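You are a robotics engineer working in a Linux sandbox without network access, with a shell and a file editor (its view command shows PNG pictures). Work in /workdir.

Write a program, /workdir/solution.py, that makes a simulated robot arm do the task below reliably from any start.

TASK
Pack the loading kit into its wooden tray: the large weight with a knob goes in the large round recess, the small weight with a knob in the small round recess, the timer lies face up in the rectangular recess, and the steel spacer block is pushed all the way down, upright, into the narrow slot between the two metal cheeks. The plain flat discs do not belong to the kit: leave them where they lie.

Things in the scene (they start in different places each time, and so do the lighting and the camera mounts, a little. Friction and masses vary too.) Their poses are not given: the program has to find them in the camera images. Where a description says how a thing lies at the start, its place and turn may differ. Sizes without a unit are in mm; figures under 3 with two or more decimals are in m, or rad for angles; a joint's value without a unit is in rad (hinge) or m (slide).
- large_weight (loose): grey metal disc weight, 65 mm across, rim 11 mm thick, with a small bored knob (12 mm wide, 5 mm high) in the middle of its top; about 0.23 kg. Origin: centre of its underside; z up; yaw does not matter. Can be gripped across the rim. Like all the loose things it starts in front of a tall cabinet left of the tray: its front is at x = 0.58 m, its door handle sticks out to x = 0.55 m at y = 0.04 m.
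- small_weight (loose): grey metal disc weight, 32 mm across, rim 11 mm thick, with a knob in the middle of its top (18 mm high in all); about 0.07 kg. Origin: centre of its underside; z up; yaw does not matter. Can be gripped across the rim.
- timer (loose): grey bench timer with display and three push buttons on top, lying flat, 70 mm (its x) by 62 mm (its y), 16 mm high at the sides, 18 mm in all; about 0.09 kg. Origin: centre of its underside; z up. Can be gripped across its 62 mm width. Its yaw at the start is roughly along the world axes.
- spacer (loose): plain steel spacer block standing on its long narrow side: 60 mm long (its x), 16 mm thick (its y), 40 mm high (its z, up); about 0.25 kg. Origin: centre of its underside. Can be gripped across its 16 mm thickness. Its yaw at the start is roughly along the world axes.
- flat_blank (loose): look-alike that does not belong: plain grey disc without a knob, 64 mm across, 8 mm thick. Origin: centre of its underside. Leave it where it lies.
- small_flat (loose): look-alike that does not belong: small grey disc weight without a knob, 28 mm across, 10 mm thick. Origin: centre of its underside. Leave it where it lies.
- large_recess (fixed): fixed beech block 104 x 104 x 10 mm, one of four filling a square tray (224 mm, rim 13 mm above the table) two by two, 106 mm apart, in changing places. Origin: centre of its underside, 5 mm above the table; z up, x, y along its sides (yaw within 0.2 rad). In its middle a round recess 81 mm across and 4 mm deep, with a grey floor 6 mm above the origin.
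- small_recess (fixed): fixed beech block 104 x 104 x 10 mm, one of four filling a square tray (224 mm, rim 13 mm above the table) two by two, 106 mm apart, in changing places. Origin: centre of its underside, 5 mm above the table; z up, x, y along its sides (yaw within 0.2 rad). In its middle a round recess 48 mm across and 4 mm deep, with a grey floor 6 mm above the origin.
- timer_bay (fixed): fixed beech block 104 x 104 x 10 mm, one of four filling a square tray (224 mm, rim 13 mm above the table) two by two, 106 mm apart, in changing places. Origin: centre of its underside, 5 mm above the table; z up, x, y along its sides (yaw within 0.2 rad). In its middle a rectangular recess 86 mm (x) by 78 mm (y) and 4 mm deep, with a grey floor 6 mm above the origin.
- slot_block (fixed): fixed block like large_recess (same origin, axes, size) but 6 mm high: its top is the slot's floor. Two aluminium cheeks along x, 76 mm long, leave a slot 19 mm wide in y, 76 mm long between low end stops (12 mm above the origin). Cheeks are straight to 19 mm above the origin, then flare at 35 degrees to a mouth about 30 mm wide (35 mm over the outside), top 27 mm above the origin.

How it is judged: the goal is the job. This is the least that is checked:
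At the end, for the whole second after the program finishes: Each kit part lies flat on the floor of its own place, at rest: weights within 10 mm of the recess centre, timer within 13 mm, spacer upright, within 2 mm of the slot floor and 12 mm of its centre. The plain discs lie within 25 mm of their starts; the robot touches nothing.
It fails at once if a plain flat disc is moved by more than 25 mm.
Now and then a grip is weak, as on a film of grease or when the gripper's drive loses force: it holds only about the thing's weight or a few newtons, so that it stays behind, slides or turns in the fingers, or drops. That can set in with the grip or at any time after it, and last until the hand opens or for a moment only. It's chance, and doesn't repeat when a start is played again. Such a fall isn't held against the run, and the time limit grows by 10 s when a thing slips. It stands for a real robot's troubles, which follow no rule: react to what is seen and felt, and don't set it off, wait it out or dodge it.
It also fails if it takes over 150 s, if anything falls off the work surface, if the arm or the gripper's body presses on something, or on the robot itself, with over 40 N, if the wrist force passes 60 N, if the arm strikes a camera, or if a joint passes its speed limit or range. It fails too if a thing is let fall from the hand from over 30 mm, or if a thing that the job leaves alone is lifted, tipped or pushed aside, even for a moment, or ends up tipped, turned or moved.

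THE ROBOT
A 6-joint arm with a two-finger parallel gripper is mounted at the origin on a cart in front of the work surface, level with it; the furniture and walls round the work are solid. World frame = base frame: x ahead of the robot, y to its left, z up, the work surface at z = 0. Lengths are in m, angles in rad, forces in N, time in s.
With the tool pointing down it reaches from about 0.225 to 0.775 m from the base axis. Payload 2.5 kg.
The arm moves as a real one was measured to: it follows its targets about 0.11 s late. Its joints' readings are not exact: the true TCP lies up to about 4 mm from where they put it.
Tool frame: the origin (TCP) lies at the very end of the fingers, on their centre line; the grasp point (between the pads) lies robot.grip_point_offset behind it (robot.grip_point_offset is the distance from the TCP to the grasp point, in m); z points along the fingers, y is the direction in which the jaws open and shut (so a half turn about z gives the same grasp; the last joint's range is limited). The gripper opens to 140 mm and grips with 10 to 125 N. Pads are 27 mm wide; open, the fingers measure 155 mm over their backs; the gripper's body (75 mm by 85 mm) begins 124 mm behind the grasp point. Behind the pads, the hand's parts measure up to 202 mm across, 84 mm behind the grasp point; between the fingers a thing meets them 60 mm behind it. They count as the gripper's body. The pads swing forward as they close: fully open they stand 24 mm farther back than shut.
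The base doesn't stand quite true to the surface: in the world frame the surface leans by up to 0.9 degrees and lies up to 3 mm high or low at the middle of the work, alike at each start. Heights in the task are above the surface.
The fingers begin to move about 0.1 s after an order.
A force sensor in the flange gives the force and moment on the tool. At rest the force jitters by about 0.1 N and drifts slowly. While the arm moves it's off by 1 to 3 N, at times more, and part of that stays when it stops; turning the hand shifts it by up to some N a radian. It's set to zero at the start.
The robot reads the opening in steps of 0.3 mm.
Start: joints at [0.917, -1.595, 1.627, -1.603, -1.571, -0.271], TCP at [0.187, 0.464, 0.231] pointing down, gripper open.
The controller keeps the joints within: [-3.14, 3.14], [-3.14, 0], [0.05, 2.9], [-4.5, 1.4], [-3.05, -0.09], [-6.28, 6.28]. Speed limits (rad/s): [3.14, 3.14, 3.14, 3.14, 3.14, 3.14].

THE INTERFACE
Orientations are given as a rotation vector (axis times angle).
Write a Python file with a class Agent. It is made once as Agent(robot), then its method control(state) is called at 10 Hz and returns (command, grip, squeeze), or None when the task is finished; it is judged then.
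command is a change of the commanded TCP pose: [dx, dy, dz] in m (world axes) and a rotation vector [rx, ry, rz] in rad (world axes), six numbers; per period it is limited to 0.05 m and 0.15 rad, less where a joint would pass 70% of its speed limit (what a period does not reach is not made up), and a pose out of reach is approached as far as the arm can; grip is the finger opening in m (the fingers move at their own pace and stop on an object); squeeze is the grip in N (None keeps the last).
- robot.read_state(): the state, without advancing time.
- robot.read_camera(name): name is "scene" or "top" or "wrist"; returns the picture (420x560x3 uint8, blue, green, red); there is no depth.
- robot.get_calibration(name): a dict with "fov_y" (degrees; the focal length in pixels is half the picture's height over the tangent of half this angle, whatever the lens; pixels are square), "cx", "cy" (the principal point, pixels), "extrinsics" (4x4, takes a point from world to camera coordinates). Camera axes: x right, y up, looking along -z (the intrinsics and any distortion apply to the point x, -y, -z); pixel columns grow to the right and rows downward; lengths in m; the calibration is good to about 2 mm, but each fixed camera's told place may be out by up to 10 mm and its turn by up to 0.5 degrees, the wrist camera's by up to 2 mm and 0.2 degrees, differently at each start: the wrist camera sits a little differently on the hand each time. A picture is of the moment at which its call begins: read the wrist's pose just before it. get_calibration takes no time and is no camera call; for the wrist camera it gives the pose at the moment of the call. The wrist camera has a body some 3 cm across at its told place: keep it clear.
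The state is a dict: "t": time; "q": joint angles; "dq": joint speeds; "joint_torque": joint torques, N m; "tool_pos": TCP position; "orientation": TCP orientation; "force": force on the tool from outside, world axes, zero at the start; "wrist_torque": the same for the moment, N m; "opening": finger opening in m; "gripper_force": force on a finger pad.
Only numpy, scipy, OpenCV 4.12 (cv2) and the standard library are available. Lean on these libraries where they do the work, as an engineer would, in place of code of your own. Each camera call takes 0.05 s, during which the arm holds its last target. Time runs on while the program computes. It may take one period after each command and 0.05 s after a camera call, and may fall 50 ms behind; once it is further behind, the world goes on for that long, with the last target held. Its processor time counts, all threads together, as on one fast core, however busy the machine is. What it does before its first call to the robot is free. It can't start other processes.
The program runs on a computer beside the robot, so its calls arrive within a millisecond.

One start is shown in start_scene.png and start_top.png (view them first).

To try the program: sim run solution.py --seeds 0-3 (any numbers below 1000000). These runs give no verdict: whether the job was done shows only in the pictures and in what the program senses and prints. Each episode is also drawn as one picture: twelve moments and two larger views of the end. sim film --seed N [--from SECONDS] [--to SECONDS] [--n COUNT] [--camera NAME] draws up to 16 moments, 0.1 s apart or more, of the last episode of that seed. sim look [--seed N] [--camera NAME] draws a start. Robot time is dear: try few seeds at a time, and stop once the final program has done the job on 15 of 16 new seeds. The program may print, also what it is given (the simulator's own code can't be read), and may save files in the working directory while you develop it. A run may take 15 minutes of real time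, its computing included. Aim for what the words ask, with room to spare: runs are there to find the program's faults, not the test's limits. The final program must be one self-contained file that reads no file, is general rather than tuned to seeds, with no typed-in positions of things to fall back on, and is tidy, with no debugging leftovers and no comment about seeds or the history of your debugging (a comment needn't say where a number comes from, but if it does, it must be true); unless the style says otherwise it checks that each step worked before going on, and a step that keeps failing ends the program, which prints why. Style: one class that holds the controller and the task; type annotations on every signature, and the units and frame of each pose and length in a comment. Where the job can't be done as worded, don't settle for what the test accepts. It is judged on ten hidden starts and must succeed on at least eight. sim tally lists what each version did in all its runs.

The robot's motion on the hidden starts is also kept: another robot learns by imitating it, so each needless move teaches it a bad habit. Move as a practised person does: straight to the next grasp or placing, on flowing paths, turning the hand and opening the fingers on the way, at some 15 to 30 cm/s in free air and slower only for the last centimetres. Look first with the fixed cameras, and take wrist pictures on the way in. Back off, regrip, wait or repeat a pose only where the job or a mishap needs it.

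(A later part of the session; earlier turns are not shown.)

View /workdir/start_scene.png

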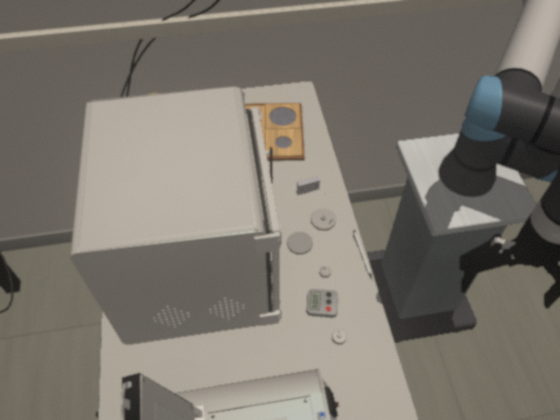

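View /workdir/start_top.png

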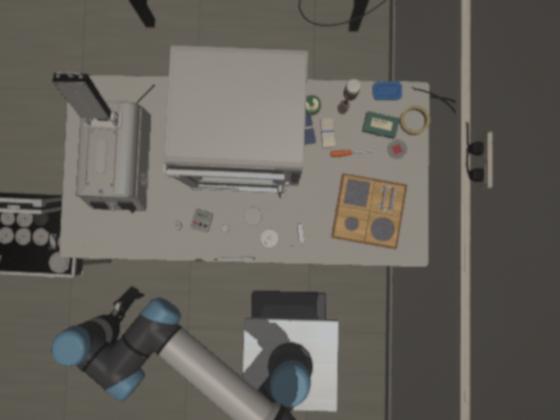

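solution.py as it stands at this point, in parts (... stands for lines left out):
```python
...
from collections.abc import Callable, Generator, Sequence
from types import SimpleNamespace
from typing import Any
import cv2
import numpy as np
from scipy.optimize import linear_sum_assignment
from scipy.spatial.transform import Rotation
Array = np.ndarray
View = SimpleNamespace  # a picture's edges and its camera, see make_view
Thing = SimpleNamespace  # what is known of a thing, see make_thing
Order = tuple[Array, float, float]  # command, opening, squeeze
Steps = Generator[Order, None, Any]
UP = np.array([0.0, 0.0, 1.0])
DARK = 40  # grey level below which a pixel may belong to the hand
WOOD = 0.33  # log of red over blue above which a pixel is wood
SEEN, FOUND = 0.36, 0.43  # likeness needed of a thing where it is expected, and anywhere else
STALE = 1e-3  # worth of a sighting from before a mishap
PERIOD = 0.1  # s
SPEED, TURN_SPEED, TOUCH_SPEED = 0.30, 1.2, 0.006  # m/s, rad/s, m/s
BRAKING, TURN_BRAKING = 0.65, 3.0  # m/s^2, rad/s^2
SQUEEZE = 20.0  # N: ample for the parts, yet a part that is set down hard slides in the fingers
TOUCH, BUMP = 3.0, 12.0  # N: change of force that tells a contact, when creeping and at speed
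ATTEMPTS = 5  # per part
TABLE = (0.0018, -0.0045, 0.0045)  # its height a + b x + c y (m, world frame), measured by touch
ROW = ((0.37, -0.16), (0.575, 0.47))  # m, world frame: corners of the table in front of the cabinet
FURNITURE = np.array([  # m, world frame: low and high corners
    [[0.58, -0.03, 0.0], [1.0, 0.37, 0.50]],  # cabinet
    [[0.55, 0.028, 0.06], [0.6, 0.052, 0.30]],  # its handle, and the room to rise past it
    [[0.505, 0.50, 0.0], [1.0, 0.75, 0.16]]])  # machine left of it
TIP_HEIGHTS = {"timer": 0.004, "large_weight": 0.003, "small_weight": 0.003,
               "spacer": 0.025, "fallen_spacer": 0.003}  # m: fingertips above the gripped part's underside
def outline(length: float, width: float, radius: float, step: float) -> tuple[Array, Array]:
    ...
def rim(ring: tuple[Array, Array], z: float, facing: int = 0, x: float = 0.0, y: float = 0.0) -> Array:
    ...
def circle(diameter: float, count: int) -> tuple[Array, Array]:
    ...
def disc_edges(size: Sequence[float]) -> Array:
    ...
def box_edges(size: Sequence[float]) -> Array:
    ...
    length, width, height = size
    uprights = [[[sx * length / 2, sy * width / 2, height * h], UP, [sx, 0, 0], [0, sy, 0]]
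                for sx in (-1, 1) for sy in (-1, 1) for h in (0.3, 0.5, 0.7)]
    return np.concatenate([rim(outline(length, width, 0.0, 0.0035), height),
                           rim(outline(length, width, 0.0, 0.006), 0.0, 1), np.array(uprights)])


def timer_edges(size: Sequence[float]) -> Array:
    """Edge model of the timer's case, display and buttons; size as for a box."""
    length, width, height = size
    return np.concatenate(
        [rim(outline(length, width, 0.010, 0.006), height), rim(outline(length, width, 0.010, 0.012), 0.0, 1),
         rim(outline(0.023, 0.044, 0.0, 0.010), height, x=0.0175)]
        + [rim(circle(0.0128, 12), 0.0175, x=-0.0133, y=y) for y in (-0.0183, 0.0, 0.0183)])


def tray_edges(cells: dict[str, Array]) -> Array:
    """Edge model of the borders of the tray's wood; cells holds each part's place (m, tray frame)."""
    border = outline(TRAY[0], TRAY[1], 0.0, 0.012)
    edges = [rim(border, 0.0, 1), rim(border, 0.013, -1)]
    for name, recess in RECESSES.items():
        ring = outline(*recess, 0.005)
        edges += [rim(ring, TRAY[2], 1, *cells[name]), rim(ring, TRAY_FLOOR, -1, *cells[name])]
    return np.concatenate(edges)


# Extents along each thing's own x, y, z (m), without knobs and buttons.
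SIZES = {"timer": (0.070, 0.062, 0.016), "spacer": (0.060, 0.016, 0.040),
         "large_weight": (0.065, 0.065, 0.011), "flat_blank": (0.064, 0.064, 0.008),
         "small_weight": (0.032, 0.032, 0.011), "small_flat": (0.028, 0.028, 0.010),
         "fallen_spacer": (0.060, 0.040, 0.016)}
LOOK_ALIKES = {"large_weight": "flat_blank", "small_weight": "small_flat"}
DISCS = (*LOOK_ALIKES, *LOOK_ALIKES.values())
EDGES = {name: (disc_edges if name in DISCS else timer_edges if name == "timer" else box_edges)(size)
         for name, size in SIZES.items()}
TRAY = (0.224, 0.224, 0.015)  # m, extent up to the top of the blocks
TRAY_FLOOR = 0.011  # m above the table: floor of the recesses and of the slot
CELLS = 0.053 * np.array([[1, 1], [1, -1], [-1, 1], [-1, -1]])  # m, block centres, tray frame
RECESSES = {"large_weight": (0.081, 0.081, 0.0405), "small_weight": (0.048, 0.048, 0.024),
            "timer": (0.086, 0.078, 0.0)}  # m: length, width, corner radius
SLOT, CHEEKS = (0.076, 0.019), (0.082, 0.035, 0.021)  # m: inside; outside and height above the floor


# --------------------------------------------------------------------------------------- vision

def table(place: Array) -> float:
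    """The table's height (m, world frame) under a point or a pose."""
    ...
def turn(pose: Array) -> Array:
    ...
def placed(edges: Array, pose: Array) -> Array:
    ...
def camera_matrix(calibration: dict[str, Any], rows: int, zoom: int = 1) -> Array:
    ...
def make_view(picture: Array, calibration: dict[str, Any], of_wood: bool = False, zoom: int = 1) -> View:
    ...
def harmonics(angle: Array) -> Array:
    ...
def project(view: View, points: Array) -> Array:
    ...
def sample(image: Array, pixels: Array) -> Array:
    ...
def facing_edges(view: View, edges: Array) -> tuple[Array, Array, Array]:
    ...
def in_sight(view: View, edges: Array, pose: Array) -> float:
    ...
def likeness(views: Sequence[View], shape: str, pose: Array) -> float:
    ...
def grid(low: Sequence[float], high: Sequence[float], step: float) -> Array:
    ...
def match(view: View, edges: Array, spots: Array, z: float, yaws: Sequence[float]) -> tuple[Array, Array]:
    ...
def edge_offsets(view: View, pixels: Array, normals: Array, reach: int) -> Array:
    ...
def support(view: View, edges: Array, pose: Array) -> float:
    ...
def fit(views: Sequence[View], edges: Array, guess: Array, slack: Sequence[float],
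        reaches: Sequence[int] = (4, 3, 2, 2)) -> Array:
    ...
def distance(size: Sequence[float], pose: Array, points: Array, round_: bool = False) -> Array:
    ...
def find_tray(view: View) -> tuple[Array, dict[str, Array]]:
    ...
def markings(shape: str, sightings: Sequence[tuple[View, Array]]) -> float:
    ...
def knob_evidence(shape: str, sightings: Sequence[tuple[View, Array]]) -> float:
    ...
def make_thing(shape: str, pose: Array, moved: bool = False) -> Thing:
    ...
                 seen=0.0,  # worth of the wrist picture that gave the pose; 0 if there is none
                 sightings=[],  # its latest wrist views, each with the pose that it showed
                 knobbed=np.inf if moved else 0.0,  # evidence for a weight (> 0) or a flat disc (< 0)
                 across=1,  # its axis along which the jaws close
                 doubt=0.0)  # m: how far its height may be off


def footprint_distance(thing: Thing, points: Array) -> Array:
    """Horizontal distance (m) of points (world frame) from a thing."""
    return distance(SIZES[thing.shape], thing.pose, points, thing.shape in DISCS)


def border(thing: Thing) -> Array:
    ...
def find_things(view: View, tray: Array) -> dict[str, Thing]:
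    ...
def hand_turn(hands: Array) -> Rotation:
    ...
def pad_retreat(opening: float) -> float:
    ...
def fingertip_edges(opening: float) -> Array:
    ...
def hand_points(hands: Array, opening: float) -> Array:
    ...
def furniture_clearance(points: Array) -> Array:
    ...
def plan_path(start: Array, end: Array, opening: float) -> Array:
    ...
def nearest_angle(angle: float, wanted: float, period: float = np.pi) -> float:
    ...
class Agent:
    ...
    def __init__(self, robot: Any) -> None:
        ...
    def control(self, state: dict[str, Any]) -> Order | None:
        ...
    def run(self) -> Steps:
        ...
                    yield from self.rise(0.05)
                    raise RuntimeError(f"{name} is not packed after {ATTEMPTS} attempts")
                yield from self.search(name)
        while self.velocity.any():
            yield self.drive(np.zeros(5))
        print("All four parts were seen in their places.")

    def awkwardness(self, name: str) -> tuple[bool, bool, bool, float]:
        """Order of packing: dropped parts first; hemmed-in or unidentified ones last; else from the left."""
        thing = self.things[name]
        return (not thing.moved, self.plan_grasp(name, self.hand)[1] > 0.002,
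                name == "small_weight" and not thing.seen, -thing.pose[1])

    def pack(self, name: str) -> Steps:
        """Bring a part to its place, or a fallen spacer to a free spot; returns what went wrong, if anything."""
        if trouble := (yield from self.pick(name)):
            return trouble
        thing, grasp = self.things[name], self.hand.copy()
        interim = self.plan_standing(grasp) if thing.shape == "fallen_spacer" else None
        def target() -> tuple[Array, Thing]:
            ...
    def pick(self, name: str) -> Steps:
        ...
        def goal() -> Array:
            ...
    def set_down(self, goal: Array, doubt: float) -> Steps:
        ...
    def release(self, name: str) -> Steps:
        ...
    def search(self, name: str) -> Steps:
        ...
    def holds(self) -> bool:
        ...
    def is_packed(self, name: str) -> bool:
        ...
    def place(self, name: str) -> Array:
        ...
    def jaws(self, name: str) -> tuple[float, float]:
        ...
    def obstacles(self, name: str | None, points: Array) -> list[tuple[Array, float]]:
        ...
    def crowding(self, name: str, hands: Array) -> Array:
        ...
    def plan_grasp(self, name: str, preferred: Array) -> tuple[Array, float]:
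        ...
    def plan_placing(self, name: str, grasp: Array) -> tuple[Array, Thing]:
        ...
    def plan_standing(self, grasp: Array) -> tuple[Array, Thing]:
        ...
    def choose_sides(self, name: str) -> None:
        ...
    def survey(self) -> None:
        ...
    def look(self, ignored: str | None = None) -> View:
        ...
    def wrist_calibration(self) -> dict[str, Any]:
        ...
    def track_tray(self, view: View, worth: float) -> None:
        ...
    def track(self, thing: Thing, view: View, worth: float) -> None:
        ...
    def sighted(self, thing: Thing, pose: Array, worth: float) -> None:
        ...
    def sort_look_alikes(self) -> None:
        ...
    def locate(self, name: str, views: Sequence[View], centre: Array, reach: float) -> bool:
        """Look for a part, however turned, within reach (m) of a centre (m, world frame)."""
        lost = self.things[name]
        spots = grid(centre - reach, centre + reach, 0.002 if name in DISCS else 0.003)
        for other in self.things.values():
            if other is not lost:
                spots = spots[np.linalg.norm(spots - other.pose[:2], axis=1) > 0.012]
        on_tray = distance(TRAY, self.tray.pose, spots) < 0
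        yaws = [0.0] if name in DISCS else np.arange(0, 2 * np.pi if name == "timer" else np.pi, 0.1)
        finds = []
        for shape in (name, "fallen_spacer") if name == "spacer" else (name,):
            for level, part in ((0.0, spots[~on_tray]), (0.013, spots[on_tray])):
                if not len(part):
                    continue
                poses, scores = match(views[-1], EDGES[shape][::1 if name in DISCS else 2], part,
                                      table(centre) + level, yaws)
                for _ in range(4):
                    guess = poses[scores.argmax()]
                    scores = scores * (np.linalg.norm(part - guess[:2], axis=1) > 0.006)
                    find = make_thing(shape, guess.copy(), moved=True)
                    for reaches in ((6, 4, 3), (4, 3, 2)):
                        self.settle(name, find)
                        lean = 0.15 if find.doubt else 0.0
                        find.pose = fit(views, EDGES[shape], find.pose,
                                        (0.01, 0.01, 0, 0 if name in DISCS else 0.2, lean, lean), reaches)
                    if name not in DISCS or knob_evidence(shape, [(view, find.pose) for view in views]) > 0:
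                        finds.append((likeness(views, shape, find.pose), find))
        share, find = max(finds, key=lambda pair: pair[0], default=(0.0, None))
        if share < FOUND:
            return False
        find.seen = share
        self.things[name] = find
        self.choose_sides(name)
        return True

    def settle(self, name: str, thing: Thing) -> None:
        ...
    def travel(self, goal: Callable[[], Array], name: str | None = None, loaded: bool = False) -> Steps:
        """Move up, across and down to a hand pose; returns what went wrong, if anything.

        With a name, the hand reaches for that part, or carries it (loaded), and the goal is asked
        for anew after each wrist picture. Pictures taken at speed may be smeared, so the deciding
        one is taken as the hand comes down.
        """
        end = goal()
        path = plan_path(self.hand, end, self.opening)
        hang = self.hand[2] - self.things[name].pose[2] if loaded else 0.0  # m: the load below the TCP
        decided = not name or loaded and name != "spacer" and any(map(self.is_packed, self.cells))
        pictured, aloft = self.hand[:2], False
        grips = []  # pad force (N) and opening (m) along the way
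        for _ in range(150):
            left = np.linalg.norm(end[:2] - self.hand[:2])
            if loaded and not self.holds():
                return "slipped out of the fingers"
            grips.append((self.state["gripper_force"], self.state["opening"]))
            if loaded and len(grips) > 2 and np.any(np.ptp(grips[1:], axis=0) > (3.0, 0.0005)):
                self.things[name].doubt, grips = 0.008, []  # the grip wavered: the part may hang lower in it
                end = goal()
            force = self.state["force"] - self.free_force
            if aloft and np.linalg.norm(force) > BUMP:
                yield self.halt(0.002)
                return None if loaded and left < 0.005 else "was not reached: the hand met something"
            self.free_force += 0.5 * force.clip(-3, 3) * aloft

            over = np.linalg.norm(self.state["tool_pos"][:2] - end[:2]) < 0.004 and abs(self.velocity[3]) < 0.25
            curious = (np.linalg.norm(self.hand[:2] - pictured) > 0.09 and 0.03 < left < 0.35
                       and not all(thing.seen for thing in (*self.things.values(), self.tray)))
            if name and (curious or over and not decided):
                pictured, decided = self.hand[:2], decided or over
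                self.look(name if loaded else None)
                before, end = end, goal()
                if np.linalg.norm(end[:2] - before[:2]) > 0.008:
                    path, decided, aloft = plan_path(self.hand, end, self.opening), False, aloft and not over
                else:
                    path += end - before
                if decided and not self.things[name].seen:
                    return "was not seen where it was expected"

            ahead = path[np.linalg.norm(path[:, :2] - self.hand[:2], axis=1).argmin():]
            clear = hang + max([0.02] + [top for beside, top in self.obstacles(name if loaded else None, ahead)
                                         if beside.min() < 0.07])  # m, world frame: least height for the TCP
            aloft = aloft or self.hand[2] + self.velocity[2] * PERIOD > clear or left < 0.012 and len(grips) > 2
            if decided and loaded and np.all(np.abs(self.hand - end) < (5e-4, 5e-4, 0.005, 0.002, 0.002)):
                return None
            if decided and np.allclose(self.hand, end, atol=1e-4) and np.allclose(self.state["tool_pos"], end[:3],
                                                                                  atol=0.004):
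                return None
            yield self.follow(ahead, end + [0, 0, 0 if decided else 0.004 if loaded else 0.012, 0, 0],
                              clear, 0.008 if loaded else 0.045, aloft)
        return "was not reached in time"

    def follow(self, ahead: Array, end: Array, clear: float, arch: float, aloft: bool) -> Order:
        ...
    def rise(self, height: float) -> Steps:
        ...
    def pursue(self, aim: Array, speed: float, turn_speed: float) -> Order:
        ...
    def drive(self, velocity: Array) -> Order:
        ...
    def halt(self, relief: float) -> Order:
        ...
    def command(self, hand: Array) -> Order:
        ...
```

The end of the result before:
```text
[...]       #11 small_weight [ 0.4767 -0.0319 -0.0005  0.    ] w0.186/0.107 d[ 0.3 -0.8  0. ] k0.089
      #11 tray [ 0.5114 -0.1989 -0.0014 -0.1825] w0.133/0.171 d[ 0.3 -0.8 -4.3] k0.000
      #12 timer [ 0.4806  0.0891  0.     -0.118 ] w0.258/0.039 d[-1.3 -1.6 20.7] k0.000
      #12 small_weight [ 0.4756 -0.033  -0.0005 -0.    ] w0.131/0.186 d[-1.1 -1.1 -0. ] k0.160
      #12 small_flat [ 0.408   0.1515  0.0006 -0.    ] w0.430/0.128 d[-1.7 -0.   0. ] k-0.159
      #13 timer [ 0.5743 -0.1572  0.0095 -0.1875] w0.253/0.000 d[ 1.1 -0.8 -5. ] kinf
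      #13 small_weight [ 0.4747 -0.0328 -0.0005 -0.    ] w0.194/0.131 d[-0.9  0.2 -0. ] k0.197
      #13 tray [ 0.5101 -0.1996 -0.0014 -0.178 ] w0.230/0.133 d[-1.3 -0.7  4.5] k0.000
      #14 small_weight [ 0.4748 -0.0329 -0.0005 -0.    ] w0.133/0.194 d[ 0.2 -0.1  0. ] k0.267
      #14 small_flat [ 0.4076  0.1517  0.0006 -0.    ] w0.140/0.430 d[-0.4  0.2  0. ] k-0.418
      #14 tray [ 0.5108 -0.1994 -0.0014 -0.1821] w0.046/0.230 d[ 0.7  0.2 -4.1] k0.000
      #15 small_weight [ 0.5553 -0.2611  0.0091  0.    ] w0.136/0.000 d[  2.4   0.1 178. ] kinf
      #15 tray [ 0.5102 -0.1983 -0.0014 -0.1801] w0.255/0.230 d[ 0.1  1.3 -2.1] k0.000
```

```bash
cd /workdir; cat ed.py - > e10.py <<'E'
between("    def awkwardness","    def pack(",'''    def awkwardness(self, name: str) -> tuple[bool, bool, bool, float]:
        """Order of packing: dropped parts first; hemmed-in or unsure ones last; else from the left."""
        thing = self.things[name]
        unsure = name == "small_weight" and not thing.seen or name == "spacer" and not self.tray.seen
        return not thing.moved, self.plan_grasp(name, self.hand)[1] > 0.002, unsure, -thing.pose[1]

''')
rep("if decided and not self.things[name].seen:","if decided and not loaded and self.things[name].seen <= STALE:")
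rep('''< SEEN:
            return
''','''< SEEN:
            if worth > 0.3 and thing.seen <= STALE:
                thing.seen = 0.0
            return
''')
between("SLOT, CHEEKS =","\n\n\n",'''SLOT = (0.075, 0.025)  # m: within this a seated spacer is seen, picture errors included
CHEEKS = (0.082, 0.035, 0.021)  # m: extent of both together, above the slot's floor''')
rep("for _ in range(150):","for tick in range(150):");rep("left < 0.012 and len(grips) > 2","left < 0.012 and tick > 1")
rep("0.004 if loaded else 0.012","0.008 if loaded else 0.012")
rep('''x=0.0175)]
        + [rim(circle(0.0128, 12), 0.0175, x=-0.0133, y=y) for y in (-0.0183, 0.0, 0.0183)])''','''x=0.0175), button_edges()])''')
rep('''def timer_edges(''','''def button_edges() -> Array:
    """Edge model of the timer's three buttons."""
    return np.concatenate([rim(circle(0.0128, 12), 0.0175, x=-0.0133, y=y) for y in (-0.0183, 0.0, 0.0183)])


def timer_edges(''')
between("                    if name not in DISCS or knob","                        finds.append","                    if is_face_up(find, views):\n")
rep('''def footprint_distance(''','''def is_face_up(part: Thing, views: Sequence[View]) -> bool:
    """Whether a part shows what belongs on its top; the spacer's faces are all plain."""
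    if part.shape in DISCS:
        return knob_evidence(part.shape, [(view, part.pose) for view in views]) > 0
    return part.shape != "timer" or max(support(view, button_edges(), part.pose) for view in views) > 0.45


def footprint_distance(''')
save()
E
python3 e10.py; sed -i 's/s.inj=1;/s.inj=2;/' inj.py; cat dev.py inj.py > devi.py; sim run devi.py --seeds 10,20,21,22
```

```bash
cd /workdir; sed -n '1,48p;455,900p' solution.py
```

```text
seed 10: ran (71.91 s, 1.66 s of it while the program computed)
  peaks (forces smoothed over 0.04 s; joint_speed as a share of its limit): {'wrist_N': 26.87, 'joint_speed': 0.54}
  printed:
    log 0.4854
      INJECT large_weight 4.7 [ 0.4789 -0.0196  0.0473]
      weak 4.9
    5.2 s: large_weight slipped out of the fingers.
      locate 8 (array([ 0.4983, -0.0801]), 0.13) True large_weight [ 0.4843 -0.0223  0.0037  0.      0.1102  0.0189] 0.71
    9.2 s: large_weight slipped out of the fingers.
      locate 11 (array([ 0.4855, -0.024 ]), 0.13) True large_weight [ 0.4836 -0.0148  0.0037 -0.      0.0492  0.0381] 0.67
    12.8 s: large_weight slipped out of the fingers.
      locate 14 (array([ 0.4842, -0.0167]), 0.13) True large_weight [ 0.4836 -0.0065 -0.0004  0.     -0.     -0.    ] 0.62
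      t18.5 w60.7 touch0.1 Fmax[1.3 1.3 4.7] hand[ 0.63 -0.27  0.01  2.24  0.3 ] d(0.0,)
      INJECT spacer 24.8 [ 0.4886 -0.2182  0.0829]
      weak 25.0
    25.2 s: spacer slipped out of the fingers.
      locate 20 (array([ 0.4949, -0.277 ]), 0.13) True fallen_spacer [ 0.4883 -0.2468  0.0109  3.0049  0.0257  0.0353] 0.49
      t32.6 w39.0 touch-1.8 Fmax[ 3.   1.4 13. ] hand[ 0.47 -0.12 -0.    3.14  0.  ] d(0.006,)
      locate 24 (array([ 0.47, -0.12]), 0.13) True fallen_spacer [ 0.4785 -0.1204 -0.0009  0.0175  0.      0.    ] 0.66
      t39.9 w58.6 touch1.2 Fmax[1.6 0.8 7.6] hand[ 0.45 -0.12  0.02  1.57  0.79] d(0.0,)
      locate 28 (array([ 0.45, -0.12]), 0.13) True spacer [ 0.4521 -0.1197 -0.0008  0.0146  0.      0.    ] 0.68
      t47.1 w14.9 touch-0.6 Fmax[1.3 1.5 5.2] hand[ 0.51 -0.35  0.03  3.    0.  ] d(0.0,)
      INJECT small_weight 52.1 [ 0.4838 -0.0579  0.0505]
      weak 52.3
    52.5 s: small_weight slipped out of the fingers.
      locate 34 (array([ 0.4955, -0.1162]), 0.13) True small_weight [ 0.5276 -0.1262 -0.0011  0.      0.      0.    ] 0.69
      t57.5 w29.5 touch-0.0 Fmax[3.2 2.5 8.9] hand[ 0.52 -0.24  0.01  3.14  0.  ] d(0.0,)
      weak 61.0
      INJECT timer 61.3 [0.4705 0.0674 0.0777]
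    61.7 s: timer slipped out of the fingers.
      locate 39 (array([0.4777, 0.0083]), 0.13) True timer [0.4837 0.0524 0.0032 0.1486 0.0879 0.0154] 0.63
      t69.6 w61.0 touch2.3 Fmax[1.  1.6 4.3] hand[ 0.61 -0.37  0.01  3.    0.  ] d(0.006,)
    All four parts were seen in their places.
    {'large_weight': [-1.4, -2.2], 'small_weight': [1.1, 0.3], 'timer': [1.6, -0.2], 'spacer': [0.2, -0.1]}
seed 20: ran (50.89 s, 1.44 s of it while the program computed)
  peaks (forces smoothed over 0.04 s; joint_speed as a share of its limit): {'wrist_N': 8.04, 'joint_speed': 0.57}
  printed:
    log 0.4884
      INJECT timer 6.0 [ 0.4474 -0.3103  0.0594]
      weak 6.2
    6.4 s: timer slipped out of the fingers.
      locate 9 (array([ 0.4498, -0.3363]), 0.13) True timer [ 0.4493 -0.323   0.0112  6.2786  0.0463  0.0664] 0.69
      t12.3 w61.4 touch2.2 Fmax[1.5 0.9 6.1] hand[ 0.45 -0.34  0.01  3.15  0.  ] d(0.006,)
      INJECT spacer 18.8 [ 0.4526 -0.1314  0.0861]
      weak 19.0
    19.2 s: spacer slipped out of the fingers.
      locate 15 (array([ 0.4508, -0.1874]), 0.13) True fallen_spacer [ 0.4943 -0.1382 -0.001   0.3339 -0.      0.    ] 0.6
      t25.9 w58.6 touch1.1 Fmax[0.9 1.2 8.5] hand[ 0.41 -0.02  0.02  1.57  0.79] d(0.0,)
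      locate 19 (array([ 0.41, -0.02]), 0.13) True spacer [ 0.4127 -0.0198 -0.0001  0.0078 -0.      0.    ] 0.61
      t33.0 w14.9 touch-0.5 Fmax[1.7 1.5 6.3] hand[ 0.45 -0.24  0.03  3.15  0.  ] d(0.0,)
      INJECT large_weight 36.9 [0.4538 0.15   0.077 ]
      weak 37.1
    37.3 s: large_weight slipped out of the fingers.
      locate 25 (array([0.4604, 0.0907]), 0.13) False large_weight [ 0.4604  0.0907  0.0008  0.      0.     -0.    ] 0.02
      locate 27 (array([0.46, 0.08]), 0.13) False large_weight [ 0.4604  0.0907  0.0008  0.      0.     -0.    ] 0.04
      locate 29 (array([0.46, 0.24]), 0.13) False large_weight [ 0.4604  0.0907  0.0008  0.      0.     -0.    ] 0.03
      locate 31 (array([ 0.46, -0.08]), 0.13) False large_weight [ 0.4604  0.0907  0.0008  0.      0.     -0.    ] 0.02
      locate 33 (array([0.46, 0.4 ]), 0.13) False large_weight [ 0.4604  0.0907  0.0008  0.      0.     -0.    ] 0.0
      locate 35 (array([ 0.5031, -0.2882]), 0.13) False large_weight [ 0.4604  0.0907  0.0008  0.      0.     -0.    ] 0.0
    Giving up: large_weight is nowhere to be seen the right way up.
    {'large_weight': [-94.2, 324.8], 'small_weight': [-134.3, 255.3], 'timer': [1.4, 0.1], 'spacer': [0.7, -0.9]}
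seed 21: stopped at 25.54 s: the arm or the gripper's body pressed on something with over 40 N (arm wrist2 on exposure_cabinet_c3) (25.54 s, 0.82 s of it while the program computed)
  peaks (forces smoothed over 0.04 s; joint_speed as a share of its limit): {'wrist_N': 8.53, 'joint_speed': 0.56}
  printed:
    log 0.5228
      INJECT timer 4.8 [ 0.4627 -0.1668  0.0595]
      weak 5.0
    5.3 s: timer slipped out of the fingers.
      locate 10 (array([ 0.4665, -0.2254]), 0.13) True timer [ 0.377  -0.1458 -0.0006  3.009  -0.      0.    ] 0.48
      t10.7 w61.0 touch-0.4 Fmax[1.8 0.9 7.6] hand[ 0.47 -0.28  0.01  2.98  0.  ] d(0.0,)
      INJECT spacer 17.0 [ 0.4867 -0.1453  0.0838]
      weak 17.2
    17.4 s: spacer slipped out of the fingers.
      locate 16 (array([ 0.4892, -0.1714]), 0.13) True fallen_spacer [ 0.5224 -0.0973 -0.001   3.1028 -0.     -0.    ] 0.65
      t24.5 w58.6 touch-0.2 Fmax[1.9 0.9 8. ] hand[ 0.47  0.14  0.02  4.71 -0.79] d(0.0,)
seed 22: stopped at 40.28 s: the arm or the gripper's body pressed on something with over 40 N (gripper body on exposure_cabinet_c5) (40.28 s, 1.25 s of it while the program computed)
  peaks (forces smoothed over 0.04 s; joint_speed as a share of its limit): {'wrist_N': 53.15, 'joint_speed': 0.53}
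  printed:
    log 0.5106
      INJECT timer 5.1 [ 0.4892 -0.0118  0.0487]
      weak 5.3
    5.5 s: timer slipped out of the fingers.
      locate 8 (array([ 0.5067, -0.0685]), 0.13) True timer [ 0.4897 -0.0063 -0.0004  0.0938 -0.      0.    ] 0.71
      t11.1 w61.0 touch-0.1 Fmax[1.8 1.1 8.5] hand[ 0.59 -0.18  0.01  3.21  0.  ] d(0.0,)
      INJECT large_weight 15.6 [0.4576 0.1161 0.0595]
      weak 15.8
    16.0 s: large_weight slipped out of the fingers.
      locate 14 (array([0.4632, 0.0568]), 0.13) True large_weight [ 0.4524  0.0912  0.0002 -0.     -0.      0.    ] 0.58
      t21.4 w60.0 touch2.8 Fmax[0.8 0.6 4.6] hand[ 0.48 -0.18  0.01  4.04  0.  ] d(0.0,)
      INJECT spacer 25.5 [0.4742 0.0551 0.0833]
      weak 25.7
    25.9 s: spacer slipped out of the fingers.
      locate 19 (array([ 0.4686, -0.0043]), 0.13) True fallen_spacer [ 0.486   0.0107 -0.0003  0.6731  0.      0.    ] 0.65
      t32.3 w38.6 touch3.7 Fmax[ 2.8  1.1 11.4] hand[ 0.47 -0.02  0.01  3.14  0.  ] d(0.008,)
      locate 23 (array([ 0.47, -0.02]), 0.13) True fallen_spacer [ 0.4704 -0.0211 -0.0004  3.1386 -0.      0.    ] 0.56
      t39.5 w58.6 touch1.5 Fmax[0.9 0.7 4.1] hand[ 0.45 -0.06  0.02  4.71 -0.79] d(0.0,)
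seed 10 drawn, picture: /workdir/pics/film_63_10.png
seed 20 drawn, picture: /workdir/pics/film_63_20.png
seed 21 drawn, picture: /workdir/pics/film_63_21.png
seed 22 drawn, picture: /workdir/pics/film_63_22.png
4 run
```

```text
"""Pack the loading kit into its tray.

Things are found by fitting 3-D edge models to pictures: roughly with the top camera, then exactly
with wrist pictures taken on the way. Lengths are in m, angles in rad, forces in N, time in s.

Pose of a thing: [x, y, z, yaw, pitch, roll] of the centre of its underside, world frame.
Pose of the hand: [x, y, z, yaw, tilt] of the TCP, world frame. Yaw is the heading of the tool's
x axis (the camera's side); tilt leans the hand toward that side, about the jaw axis.
Edge model: array (n, 4, 3) in the thing's own frame. Each row holds a point, the edge's direction
there, and two normals, of which one must face the camera for the point to be seen.
"""
from collections.abc import Callable, Generator, Sequence
from types import SimpleNamespace
from typing import Any

import cv2
import numpy as np
from scipy.optimize import linear_sum_assignment
from scipy.spatial.transform import Rotation

Array = np.ndarray
View = SimpleNamespace  # a picture's edges and its camera, see make_view
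Thing = SimpleNamespace  # what is known of a thing, see make_thing
Order = tuple[Array, float, float]  # command, opening, squeeze
Steps = Generator[Order, None, Any]

UP = np.array([0.0, 0.0, 1.0])
DARK = 40  # grey level below which a pixel may belong to the hand
WOOD = 0.33  # log of red over blue above which a pixel is wood
SEEN, FOUND = 0.36, 0.43  # likeness needed of a thing where it is expected, and anywhere else
STALE = 1e-3  # worth of a sighting from before a mishap
PERIOD = 0.1  # s
SPEED, TURN_SPEED, TOUCH_SPEED = 0.30, 1.2, 0.006  # m/s, rad/s, m/s
BRAKING, TURN_BRAKING = 0.65, 3.0  # m/s^2, rad/s^2
SQUEEZE = 20.0  # N: ample for the parts, yet a part that is set down hard slides in the fingers
TOUCH, BUMP = 3.0, 12.0  # N: change of force that tells a contact, when creeping and at speed
ATTEMPTS = 5  # per part
TABLE = (0.0018, -0.0045, 0.0045)  # its height a + b x + c y (m, world frame), measured by touch
ROW = ((0.37, -0.16), (0.575, 0.47))  # m, world frame: corners of the table in front of the cabinet
FURNITURE = np.array([  # m, world frame: low and high corners
    [[0.58, -0.03, 0.0], [1.0, 0.37, 0.50]],  # cabinet
    [[0.55, 0.028, 0.06], [0.6, 0.052, 0.30]],  # its handle, and the room to rise past it
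    [[0.505, 0.50, 0.0], [1.0, 0.75, 0.16]]])  # machine left of it
TIP_HEIGHTS = {"timer": 0.004, "large_weight": 0.003, "small_weight": 0.003,
               "spacer": 0.025, "fallen_spacer": 0.003}  # m: fingertips above the gripped part's underside


# ---------------------------------------------------------------------------------- edge models
    for pull in np.linspace(0, 1, 9):
        path[:, :2] = (1 - u) ** 2 * start[:2] + 2 * u * (1 - u) * (middle + pull * (corner - middle)) + u ** 2 * end[:2]
        clearance = furniture_clearance(hand_points(path[::3], opening))
        wanted = np.minimum(clearance[0] + 0.05 * u[::3, 0], clearance[-1] + 0.05 * (1 - u[::3, 0])) - 0.002
        if np.all(clearance > np.minimum(wanted, 0.025)) or np.linalg.norm(end[:2] - start[:2]) < 0.08:
            break
    return path


def nearest_angle(angle: float, wanted: float, period: float = np.pi) -> float:
    """The angle plus whole periods that lies nearest to the wanted one."""
    return angle + period * round((wanted - angle) / period)


# ------------------------------------------------------------------------------------ the agent

class Agent:
    """The controller and the task. Methods that move the arm are generators of one order a period."""

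    def __init__(self, robot: Any) -> None:
        cv2.setNumThreads(1)
        self.robot = robot
        self.state: dict[str, Any] = {}
        self.hand = np.zeros(5)  # commanded hand pose
        self.velocity = np.zeros(5)  # its change per s
        self.opening = 0.14  # m, commanded
        self.free_force = np.zeros(3)  # N, world frame: what the sensor reads without contact
        self.mount_error = np.zeros(3)  # m, camera frame: correction of the wrist camera's extrinsics
        self.things: dict[str, Thing] = {}
        self.tray = make_thing("tray", np.zeros(6))
        self.tray_edges = np.zeros((0, 4, 3))
        self.cells: dict[str, Array] = {}  # m, tray frame: each part's place
        self.steps = self.run()

    def control(self, state: dict[str, Any]) -> Order | None:
        """One period of the task."""
        self.state = state
        try:
            return next(self.steps, None)
        except RuntimeError as reason:
            print(f"Giving up: {reason}.")
            return None

    # The task

    def run(self) -> Steps:
        """Pack part after part until all have been seen in their places."""
        heading = Rotation.from_rotvec(self.state["orientation"]).apply([1, 0, 0])
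        self.hand = np.array([*self.state["tool_pos"], np.arctan2(heading[1], heading[0]), 0.0])
        self.survey()
        attempts = dict.fromkeys(self.cells, 0)
        while loose := [name for name in self.cells if not self.is_packed(name)]:
            name = min(loose, key=self.awkwardness)
            attempts[name] += 1
            trouble = yield from self.pack(name)
            if trouble:
                print(f"{self.state['t']:.1f} s: {name} {trouble}.")
                if attempts[name] >= ATTEMPTS:
                    yield from self.rise(0.05)
                    raise RuntimeError(f"{name} is not packed after {ATTEMPTS} attempts")
                yield from self.search(name)
        while self.velocity.any():
            yield self.drive(np.zeros(5))
        print("All four parts were seen in their places.")

    def awkwardness(self, name: str) -> tuple[bool, bool, bool, float]:
        """Order of packing: dropped parts first; hemmed-in or unsure ones last; else from the left."""
        thing = self.things[name]
        unsure = name == "small_weight" and not thing.seen or name == "spacer" and not self.tray.seen
        return not thing.moved, self.plan_grasp(name, self.hand)[1] > 0.002, unsure, -thing.pose[1]

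    def pack(self, name: str) -> Steps:
        """Bring a part to its place, or a fallen spacer to a free spot; returns what went wrong, if anything."""
        if trouble := (yield from self.pick(name)):
            return trouble
        thing, grasp = self.things[name], self.hand.copy()
        interim = self.plan_standing(grasp) if thing.shape == "fallen_spacer" else None

        def target() -> tuple[Array, Thing]:
            return interim or self.plan_placing(name, grasp)

        hover = 0.020 if name == "spacer" else 0.006  # m above the floor
        trouble = yield from self.travel(lambda: target()[0] + [0, 0, hover + thing.doubt, 0, 0], name, loaded=True)
        if trouble and self.holds():
            lowered = self.hand.copy()
            lowered[2] = table(lowered) + grasp[2] - thing.pose[2]
            yield from self.set_down(lowered, 0.03)
        trouble = trouble or (yield from self.set_down(target()[0], thing.doubt))
        if self.holds():
            yield from self.release(name)
        if trouble:
            thing.pose[:2], thing.seen = self.state["tool_pos"][:2], 0.0
            return trouble
        self.things[name] = target()[1]
        if interim:
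            yield from self.search(name)
            return None
        yield from self.rise(0.05)
        self.look()
        return None if self.is_packed(name) else "was not seen in its place"

    def pick(self, name: str) -> Steps:
        """Go to a part, looking on the way, and grip it; returns what went wrong, if anything."""
        grasp = self.hand

        def goal() -> Array:
            nonlocal grasp
            grasp = self.plan_grasp(name, grasp)[0]
            return grasp + [0, 0, self.things[name].doubt, 0, 0]

        width, self.opening = self.jaws(name)
        if trouble := (yield from self.travel(goal, name)):
            return trouble
        while self.hand[2] > grasp[2] + 0.0005:
            if self.state["force"][2] - self.free_force[2] > TOUCH:
                yield self.halt(0.004)
                break
            yield self.drive(np.array([0, 0, -TOUCH_SPEED, 0, 0]))
        self.opening = width - 0.016
        for _ in range(10):
            yield self.drive(np.zeros(5))
            if not self.holds() or self.state["gripper_force"] > 0.5 and self.state["opening"] < width + 0.002:
                break
        self.things[name].moved = True
        if not width - 0.008 < (felt := self.state["opening"]) < width + 0.003:
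            yield from self.release(name)
            return f"was not gripped: the fingers stopped at {1000 * felt:.0f} mm"
        self.things[name].knobbed = np.inf
        return None

    def set_down(self, goal: Array, doubt: float) -> Steps:
        """Lower the held part until it presses on its floor, yielding to side forces.

        The goal is the hand pose at which that is expected, give or take a doubt (m) about its height.
        """
        pressing = 0
        for _ in range(80):
            if not self.holds():
                return "slipped out of the fingers"
            force = self.state["force"] - self.free_force
            above = self.state["tool_pos"][2] - goal[2]
            pressing += force[2] > TOUCH
            if force[2] > TOUCH and (above < 0.003 + doubt or pressing > 8) or above < -0.0015 - doubt / 2:
                yield self.halt(0.0002)
                return None
            velocity = np.zeros(5)
            if (side := np.linalg.norm(force[:2])) > TOUCH:
                velocity[:2] = force[:2] / side * min(0.0006 * side, 0.01)
            if force[2] > TOUCH:
                velocity[2] = np.clip(0.0003 * (force[2] - BUMP), -0.003, 0.02)
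            else:
                velocity[2] = -np.clip(6 * (self.hand[2] - goal[2] - doubt - 0.0015), TOUCH_SPEED,
                                       0.01 if pressing else 0.03)
            yield self.drive(velocity)
        return "would not go down"

    def release(self, name: str) -> Steps:
        """Open the fingers until they are clear of a part, easing them up if a recess's wall stops them."""
        width, self.opening = self.jaws(name)
        for waited in range(15):
            yield self.drive(np.array([0, 0, 0.015 if waited > 2 else 0, 0, 0]))
            if self.state["opening"] > width + 0.005:
                return
        raise RuntimeError("the fingers do not open")

    def search(self, name: str) -> Steps:
        """Find a lost part with the wrist camera: where it was last, else all along the table."""
        for other in self.things.values():
            other.seen = min(other.seen, STALE)
        last = self.things[name].pose[:2].copy()
        row = [np.array([0.46, y]) for y in np.linspace(-0.08, 0.40, 4)]
        for spot in [last, *sorted([*row, self.tray.pose[:2]], key=lambda spot: np.linalg.norm(spot - last))]:
            yield from self.rise(0.06 - self.hand[2])
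            self.opening, views = 0.10, []
            for side, height in ((0.0, 0.12), (0.025, 0.09)):  # m: two lookouts, to tell things from shadows
                y = spot[1] - np.copysign(side, spot[1] - 0.2)
                lookout = np.array([np.clip(spot[0] + 0.02 - side, 0.4, 0.48 if y > -0.14 else 0.62), y, height, np.pi, 0])
                yield from self.travel(lookout.copy)
                views.append(self.look(name))
            if self.locate(name, views, spot, 0.13):
                return
        raise RuntimeError(f"{name} is nowhere to be seen the right way up")

    def holds(self) -> bool:
        """Whether something keeps the fingers from closing as far as they were told."""
        return self.state["opening"] > self.opening + 0.004

    def is_packed(self, name: str) -> bool:
        """Whether a part was seen within its place. A spacer that merely fell there is yet to be pushed down."""
        thing = self.things[name]
        if thing.shape != name or not thing.seen or name == "spacer" and thing.doubt:
            return False
        return distance(RECESSES.get(name, SLOT), self.place(name), border(thing), name in DISCS).max() < 0.0015

    # Planning

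    def place(self, name: str) -> Array:
        """The pose that a part is to have in the tray."""
        pose = self.tray.pose.copy()
        pose[:2] += turn(pose)[:2, :2] @ self.cells[name]
        pose[2] = table(pose) + TRAY_FLOOR
        return pose

    def jaws(self, name: str) -> tuple[float, float]:
        """A part's width between the fingers, and the opening with which to reach for it (m)."""
        width = SIZES[self.things[name].shape][self.things[name].across]
        return width, width + 0.015

    def obstacles(self, name: str | None, points: Array) -> list[tuple[Array, float]]:
        """For all on the table but the named part: the points' distance from it, and its top (m, world frame)."""
        slot = self.place("spacer")
        return [(distance(TRAY, self.tray.pose, points), self.tray.pose[2] + TRAY[2]),
                (distance(CHEEKS, slot, points), slot[2] + CHEEKS[2]),
                *((footprint_distance(thing, points), thing.pose[2] + SIZES[thing.shape][2])
                  for other, thing in self.things.items() if other != name)]

    def crowding(self, name: str, hands: Array) -> Array:
        """For each hand pose at a part, the room (m) that it lacks; the furniture counts threefold."""
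        points = hand_points(hands, self.jaws(name)[1])
        lack = 3 * (0.015 - furniture_clearance(points)).clip(0)
        low = points[:, points[..., 2].min(axis=0) < 0.06]
        if low.size:
            for beside, top in self.obstacles(name, low):
                lack += (0.006 - np.where(low[..., 2] < top + 0.002, beside, 1).min(axis=1)).clip(0)
        return lack

    def plan_grasp(self, name: str, preferred: Array) -> tuple[Array, float]:
        """The hand pose to grip a part with, turned much like a preferred one, and its crowding (m).

        A fallen spacer is gripped by its ends at 45 degrees, so that a quarter turn stands it up.
        """
        thing = self.things[name]
        width, opening = self.jaws(name)
        yaws, tilts = [nearest_angle(thing.pose[3], np.pi)], np.linspace(0, 0.48, 9)
        if thing.shape in DISCS:
            yaws = np.pi + np.linspace(-1.5, 1.5, 21)
        elif thing.across == 0:
            yaws = [yaw for yaw in yaws[0] + np.array([-0.5, 0.5]) * np.pi if abs(yaw - np.pi) < 2.1]
            tilts = [-np.pi / 4, np.pi / 4] if thing.shape == "fallen_spacer" else tilts
        hands = np.array([[*thing.pose[:3], yaw, tilt] for yaw in yaws for tilt in tilts])
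        hands[:, :2] += turn(thing.pose)[:2, 2] * SIZES[thing.shape][2] / 2
        corner = 0.0135 * np.abs(np.sin(hands[:, 4]))  # m: how much lower a tilted pad's corner hangs
        hands[:, 2] += TIP_HEIGHTS[thing.shape] + (corner if name == "spacer" else (corner - 0.001).clip(0))
        if name in DISCS:  # a disc touches a pad along one line only: bring that near the low corner
            hands[:, :2] -= hand_turn(hands).apply([1, 0, 0])[:, :2] * np.minimum(2 * corner, 0.006)[:, None]
        hands[:, :3] += hand_turn(hands).apply(UP) * pad_retreat(width)
        crowding = self.crowding(name, hands + [0, 0, thing.doubt, 0, 0])
        best = np.argmin(800 * crowding + 4 * np.abs(hands[:, 4]) + np.abs(hands[:, 3] - np.pi)
                         + 0.6 * np.abs(hands[:, 3:] - preferred[3:]).sum(axis=1))
        # The fingertips stay above whatever lies under them.
        points = hand_points(hands[[best]], opening)[0]
        hands[best, 2] += max(np.max(top + 0.0007 - points[beside < 0.001, 2], initial=0.0)
                              for beside, top in self.obstacles(name, points))
        return hands[best], crowding[best]

    def plan_placing(self, name: str, grasp: Array) -> tuple[Array, Thing]:
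        """The hand's pose, and the part, once a part gripped with the given hand pose is in its place."""
        start, end = self.things[name].pose, self.place(name)
        if name in DISCS:
            turns = (np.pi - grasp[3]) * np.linspace(0, 1, 5)
        else:
            end[3] = nearest_angle(end[3], start[3] + np.pi - grasp[3])
            turns = np.array([end[3] - start[3]])
        hands = np.tile(grasp, (len(turns), 1))
        hands[:, :3] = end[:3] + Rotation.from_rotvec(np.outer(turns, UP)).apply(grasp[:3] - start[:3])
        hands[:, 3] += turns
        best = np.argmin(400 * self.crowding(name, hands + [0, 0, 0.005, 0, 0]) + np.abs(turns))
        return hands[best], make_thing(name, end, moved=True)

    def plan_standing(self, grasp: Array) -> tuple[Array, Thing]:
        """The hand's pose, and the fallen spacer, once that is on the nearest free spot.

        Held by its ends, it is stood up there; otherwise it is laid there for a better grip.
        """
        thing = self.things["spacer"]
        shape, angles = "fallen_spacer", (np.pi, grasp[4])
        if thing.across == 0:
            shape, angles = "spacer", (np.pi + np.copysign(np.pi / 2, grasp[3] - np.pi), -grasp[4])
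        spots = grid((0.41, -0.12), (0.47, 0.36), 0.02)
        hands = np.array([[*spot, table(spot) + SIZES[shape][2] / 2, *angles] for spot in spots])
        middle = thing.pose[:3] + SIZES[thing.shape][2] / 2 * UP
        hands[:, :3] += (hand_turn(hands) * hand_turn(grasp).inv()).apply(grasp[:3] - middle)
        room = np.min([beside for beside, _ in self.obstacles("spacer", spots)], axis=0)
        best = np.argmin(100 * self.crowding("spacer", hands) + 30 * (0.055 - room).clip(0)
                         + np.linalg.norm(spots - grasp[:2], axis=1))
        return hands[best], make_thing(shape, np.array([*spots[best], table(spots[best]), 0, 0, 0]), moved=True)

    def choose_sides(self, name: str) -> None:
        """Decide across which of its axes a dropped part can best be gripped."""
        thing = self.things[name]
        crowding = []
        for thing.across in (0, 1):
            crowding.append(self.plan_grasp(name, self.hand)[1])
        if thing.shape == "timer" and crowding[0] < crowding[1] - 0.002:
            thing.across = 0
        if thing.shape == "fallen_spacer":
            ready = abs(np.sin(thing.pose[3])) < 0.5 and not thing.doubt
            thing.across = int(crowding[0] > crowding[1] + (0.002 if ready else -0.004))

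    # Seeing

    def survey(self) -> None:
        """Find everything with the top camera, and the wrist camera's true seat from the fingertips."""
        picture, calibration = self.robot.read_camera("top"), self.robot.get_calibration("top")
        wood, plain = make_view(picture, calibration, of_wood=True), make_view(picture, calibration, zoom=2)
        pose, self.cells = find_tray(wood)
        self.tray_edges = tray_edges(self.cells)
        self.tray.pose = fit([wood], self.tray_edges, pose, (0.01, 0.01, 0, 0.1, 0, 0))
        self.things = find_things(plain, self.tray.pose)
        for name in DISCS:
            # The small discs look alike from so far: the one nearer the tray is visited first.
            thing = self.things[name]
            thing.knobbed = (-0.01 * thing.pose[1] if "small" in name
                             else 0.2 * markings(name, [(plain, thing.pose)]) - 0.07)
        self.sort_look_alikes()

        calibration = self.robot.get_calibration("wrist")
        view = make_view(self.robot.read_camera("wrist"), calibration)
        view.faintest = 5.0
        edges, told = fingertip_edges(self.state["opening"]), np.array([*self.hand, 0.0])
        seen = fit([view], edges, told, (0.003, 0.003, 0.003, 0, 0, 0), (7, 5, 3, 2))
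        if support(view, edges, seen) > 0.7:
            self.mount_error = calibration["extrinsics"][:3, :3] @ (seen - told)[:3]

    def look(self, ignored: str | None = None) -> View:
        """Take a wrist picture and bring up to date what it shows, but for the ignored part."""
        calibration = self.wrist_calibration()
        picture = self.robot.read_camera("wrist")
        later = View(matrix=camera_matrix(self.wrist_calibration(), len(picture)))
        view = make_view(picture, calibration)
        for name, thing in (*self.things.items(), ("tray", self.tray)):
            # A picture is worth more the more it shows, the nearer it is and the less it is smeared.
            visible = in_sight(view, self.tray_edges if thing is self.tray else EDGES[thing.shape], thing.pose)
            smear = np.linalg.norm(project(later, thing.pose[:3]) - project(view, thing.pose[:3]))  # pixels
            worth = visible / (1 + smear / 4) / (1 + np.linalg.norm(thing.pose[:2] - self.hand[:2]) / 0.15)
            if thing is self.tray:
                if visible > 0.25:
                    self.track_tray(make_view(picture, calibration, of_wood=True), worth)
            elif name != ignored and visible > 0.45 and not (thing.moved and thing.seen > STALE):
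                self.track(thing, view, worth)
        self.sort_look_alikes()
        return view

    def wrist_calibration(self) -> dict[str, Any]:
        """The wrist camera's calibration at this moment, corrected for its true seat."""
        calibration = self.robot.get_calibration("wrist")
        extrinsics = calibration["extrinsics"].copy()
        extrinsics[:3, 3] += self.mount_error
        return {**calibration, "extrinsics": extrinsics}

    def track_tray(self, view: View, worth: float) -> None:
        """Fit the tray to a wood view of some worth."""
        pose, reach = self.tray.pose, 0.01 if self.tray.seen > 0.1 else 0.03
        poses, scores = match(view, self.tray_edges, grid(pose[:2] - reach, pose[:2] + reach, 0.0015),
                              table(pose), [pose[3]])
        pose = fit([view], self.tray_edges, poses[scores.argmax()], (0.01, 0.01, 0.002, 0.03, 0, 0), (5, 4, 3, 3))
        if (shown := support(view, self.tray_edges, pose)) > 0.2:
            pose[2] = table(pose)
            self.sighted(self.tray, pose, worth * shown / in_sight(view, self.tray_edges, pose))

    def track(self, thing: Thing, view: View, worth: float) -> None:
        """Fit a thing to a wrist view of some worth, near where it is thought to be."""
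        reach = 0.012 if thing.moved else 0.045 if thing.shape == "spacer" else 0.03
        spots = grid(thing.pose[:2] - reach, thing.pose[:2] + reach, 0.0015)
        for other in self.things.values():
            if other is not thing and not other.moved and not thing.moved:
                spots = spots[np.linalg.norm(spots - other.pose[:2], axis=1)
                              >= np.linalg.norm(spots - thing.pose[:2], axis=1)]
        yaws = [0.0] if thing.shape in DISCS else thing.pose[3] + np.linspace(-0.14, 0.14, 5)
        z = thing.pose[2] if thing.moved else table(thing.pose)
        shapes = ("small_weight", "small_flat") if "small" in thing.shape and not thing.moved else (thing.shape,)
        matches = {shape: match(view, EDGES[shape], spots, z, yaws) for shape in shapes}
        shape = max(shapes, key=lambda shape: matches[shape][1].max())
        poses, scores = matches[shape]
        pose = fit([view], EDGES[shape], poses[scores.argmax()], (0.01, 0.01, 0, 0 if shape in DISCS else 0.1, 0, 0))
        if (clearness := likeness([view], shape, pose)) < SEEN:
            if worth > 0.3 and thing.seen <= STALE:
                thing.seen = 0.0
            return
        self.sighted(thing, pose, worth * clearness ** 2)
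        thing.sightings = [*thing.sightings[-2:], (view, pose)]
        if shape in DISCS and (len(thing.sightings) > 1 or "small" in shape):
            thing.knobbed += worth * knob_evidence(shape, thing.sightings)

    def sighted(self, thing: Thing, pose: Array, worth: float) -> None:
        """Take a pose from the wrist camera, unless a far better one is at hand.

        The first such pose also tells by how much the top camera is off.
        """
        everything = (*self.things.values(), self.tray)
        if thing.shape != "spacer" and not any(other.seen or other.moved for other in everything):
            offset = pose[:2] - thing.pose[:2]
            for other in everything:
                other.pose[:2] += offset
        if worth > 0.7 * thing.seen:
            thing.pose, thing.seen = pose, worth

    def sort_look_alikes(self) -> None:
        """Of each pair of discs, give the weight's name to the one that looks more like it."""
        for weight, flat in LOOK_ALIKES.items():
            first, second = self.things[weight], self.things[flat]
            if first.knobbed < second.knobbed:
                first.shape, second.shape = flat, weight
                self.things[weight], self.things[flat] = second, first

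    def locate(self, name: str, views: Sequence[View], centre: Array, reach: float) -> bool:
        """Look for a part, however turned, within reach (m) of a centre (m, world frame)."""
        lost = self.things[name]
        spots = grid(centre - reach, centre + reach, 0.002 if name in DISCS else 0.003)
        for other in self.things.values():
            if other is not lost:
                spots = spots[np.linalg.norm(spots - other.pose[:2], axis=1) > 0.012]
        on_tray = distance(TRAY, self.tray.pose, spots) < 0
        yaws = [0.0] if name in DISCS else np.arange(0, 2 * np.pi if name == "timer" else np.pi, 0.1)
        finds = []
        for shape in (name, "fallen_spacer") if name == "spacer" else (name,):
            for level, part in ((0.0, spots[~on_tray]), (0.013, spots[on_tray])):
                if not len(part):
                    continue
                poses, scores = match(views[-1], EDGES[shape][::1 if name in DISCS else 2], part,
                                      table(centre) + level, yaws)
                for _ in range(4):
                    guess = poses[scores.argmax()]
                    scores = scores * (np.linalg.norm(part - guess[:2], axis=1) > 0.006)
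                    find = make_thing(shape, guess.copy(), moved=True)
                    for reaches in ((6, 4, 3), (4, 3, 2)):
                        self.settle(name, find)
                        lean = 0.15 if find.doubt else 0.0
                        find.pose = fit(views, EDGES[shape], find.pose,
                                        (0.01, 0.01, 0, 0 if name in DISCS else 0.2, lean, lean), reaches)
                    if is_face_up(find, views):
                        finds.append((likeness(views, shape, find.pose), find))
        share, find = max(finds, key=lambda pair: pair[0], default=(0.0, None))
        if share < FOUND:
            return False
        find.seen = share
        self.things[name] = find
        self.choose_sides(name)
        return True

    def settle(self, name: str, thing: Thing) -> None:
        """Give a dropped part the height at which it rests: on the table, on something, or against it."""
        floor, radius = table(thing.pose), SIZES[thing.shape][1] / 2
        heights = [(top - floor - 0.002) * radius / (radius + max(beside[0], 0.0))
                   for beside, top in self.obstacles(name, np.vstack([thing.pose[:3], border(thing)]))
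                   if beside.min() < -0.003]
```

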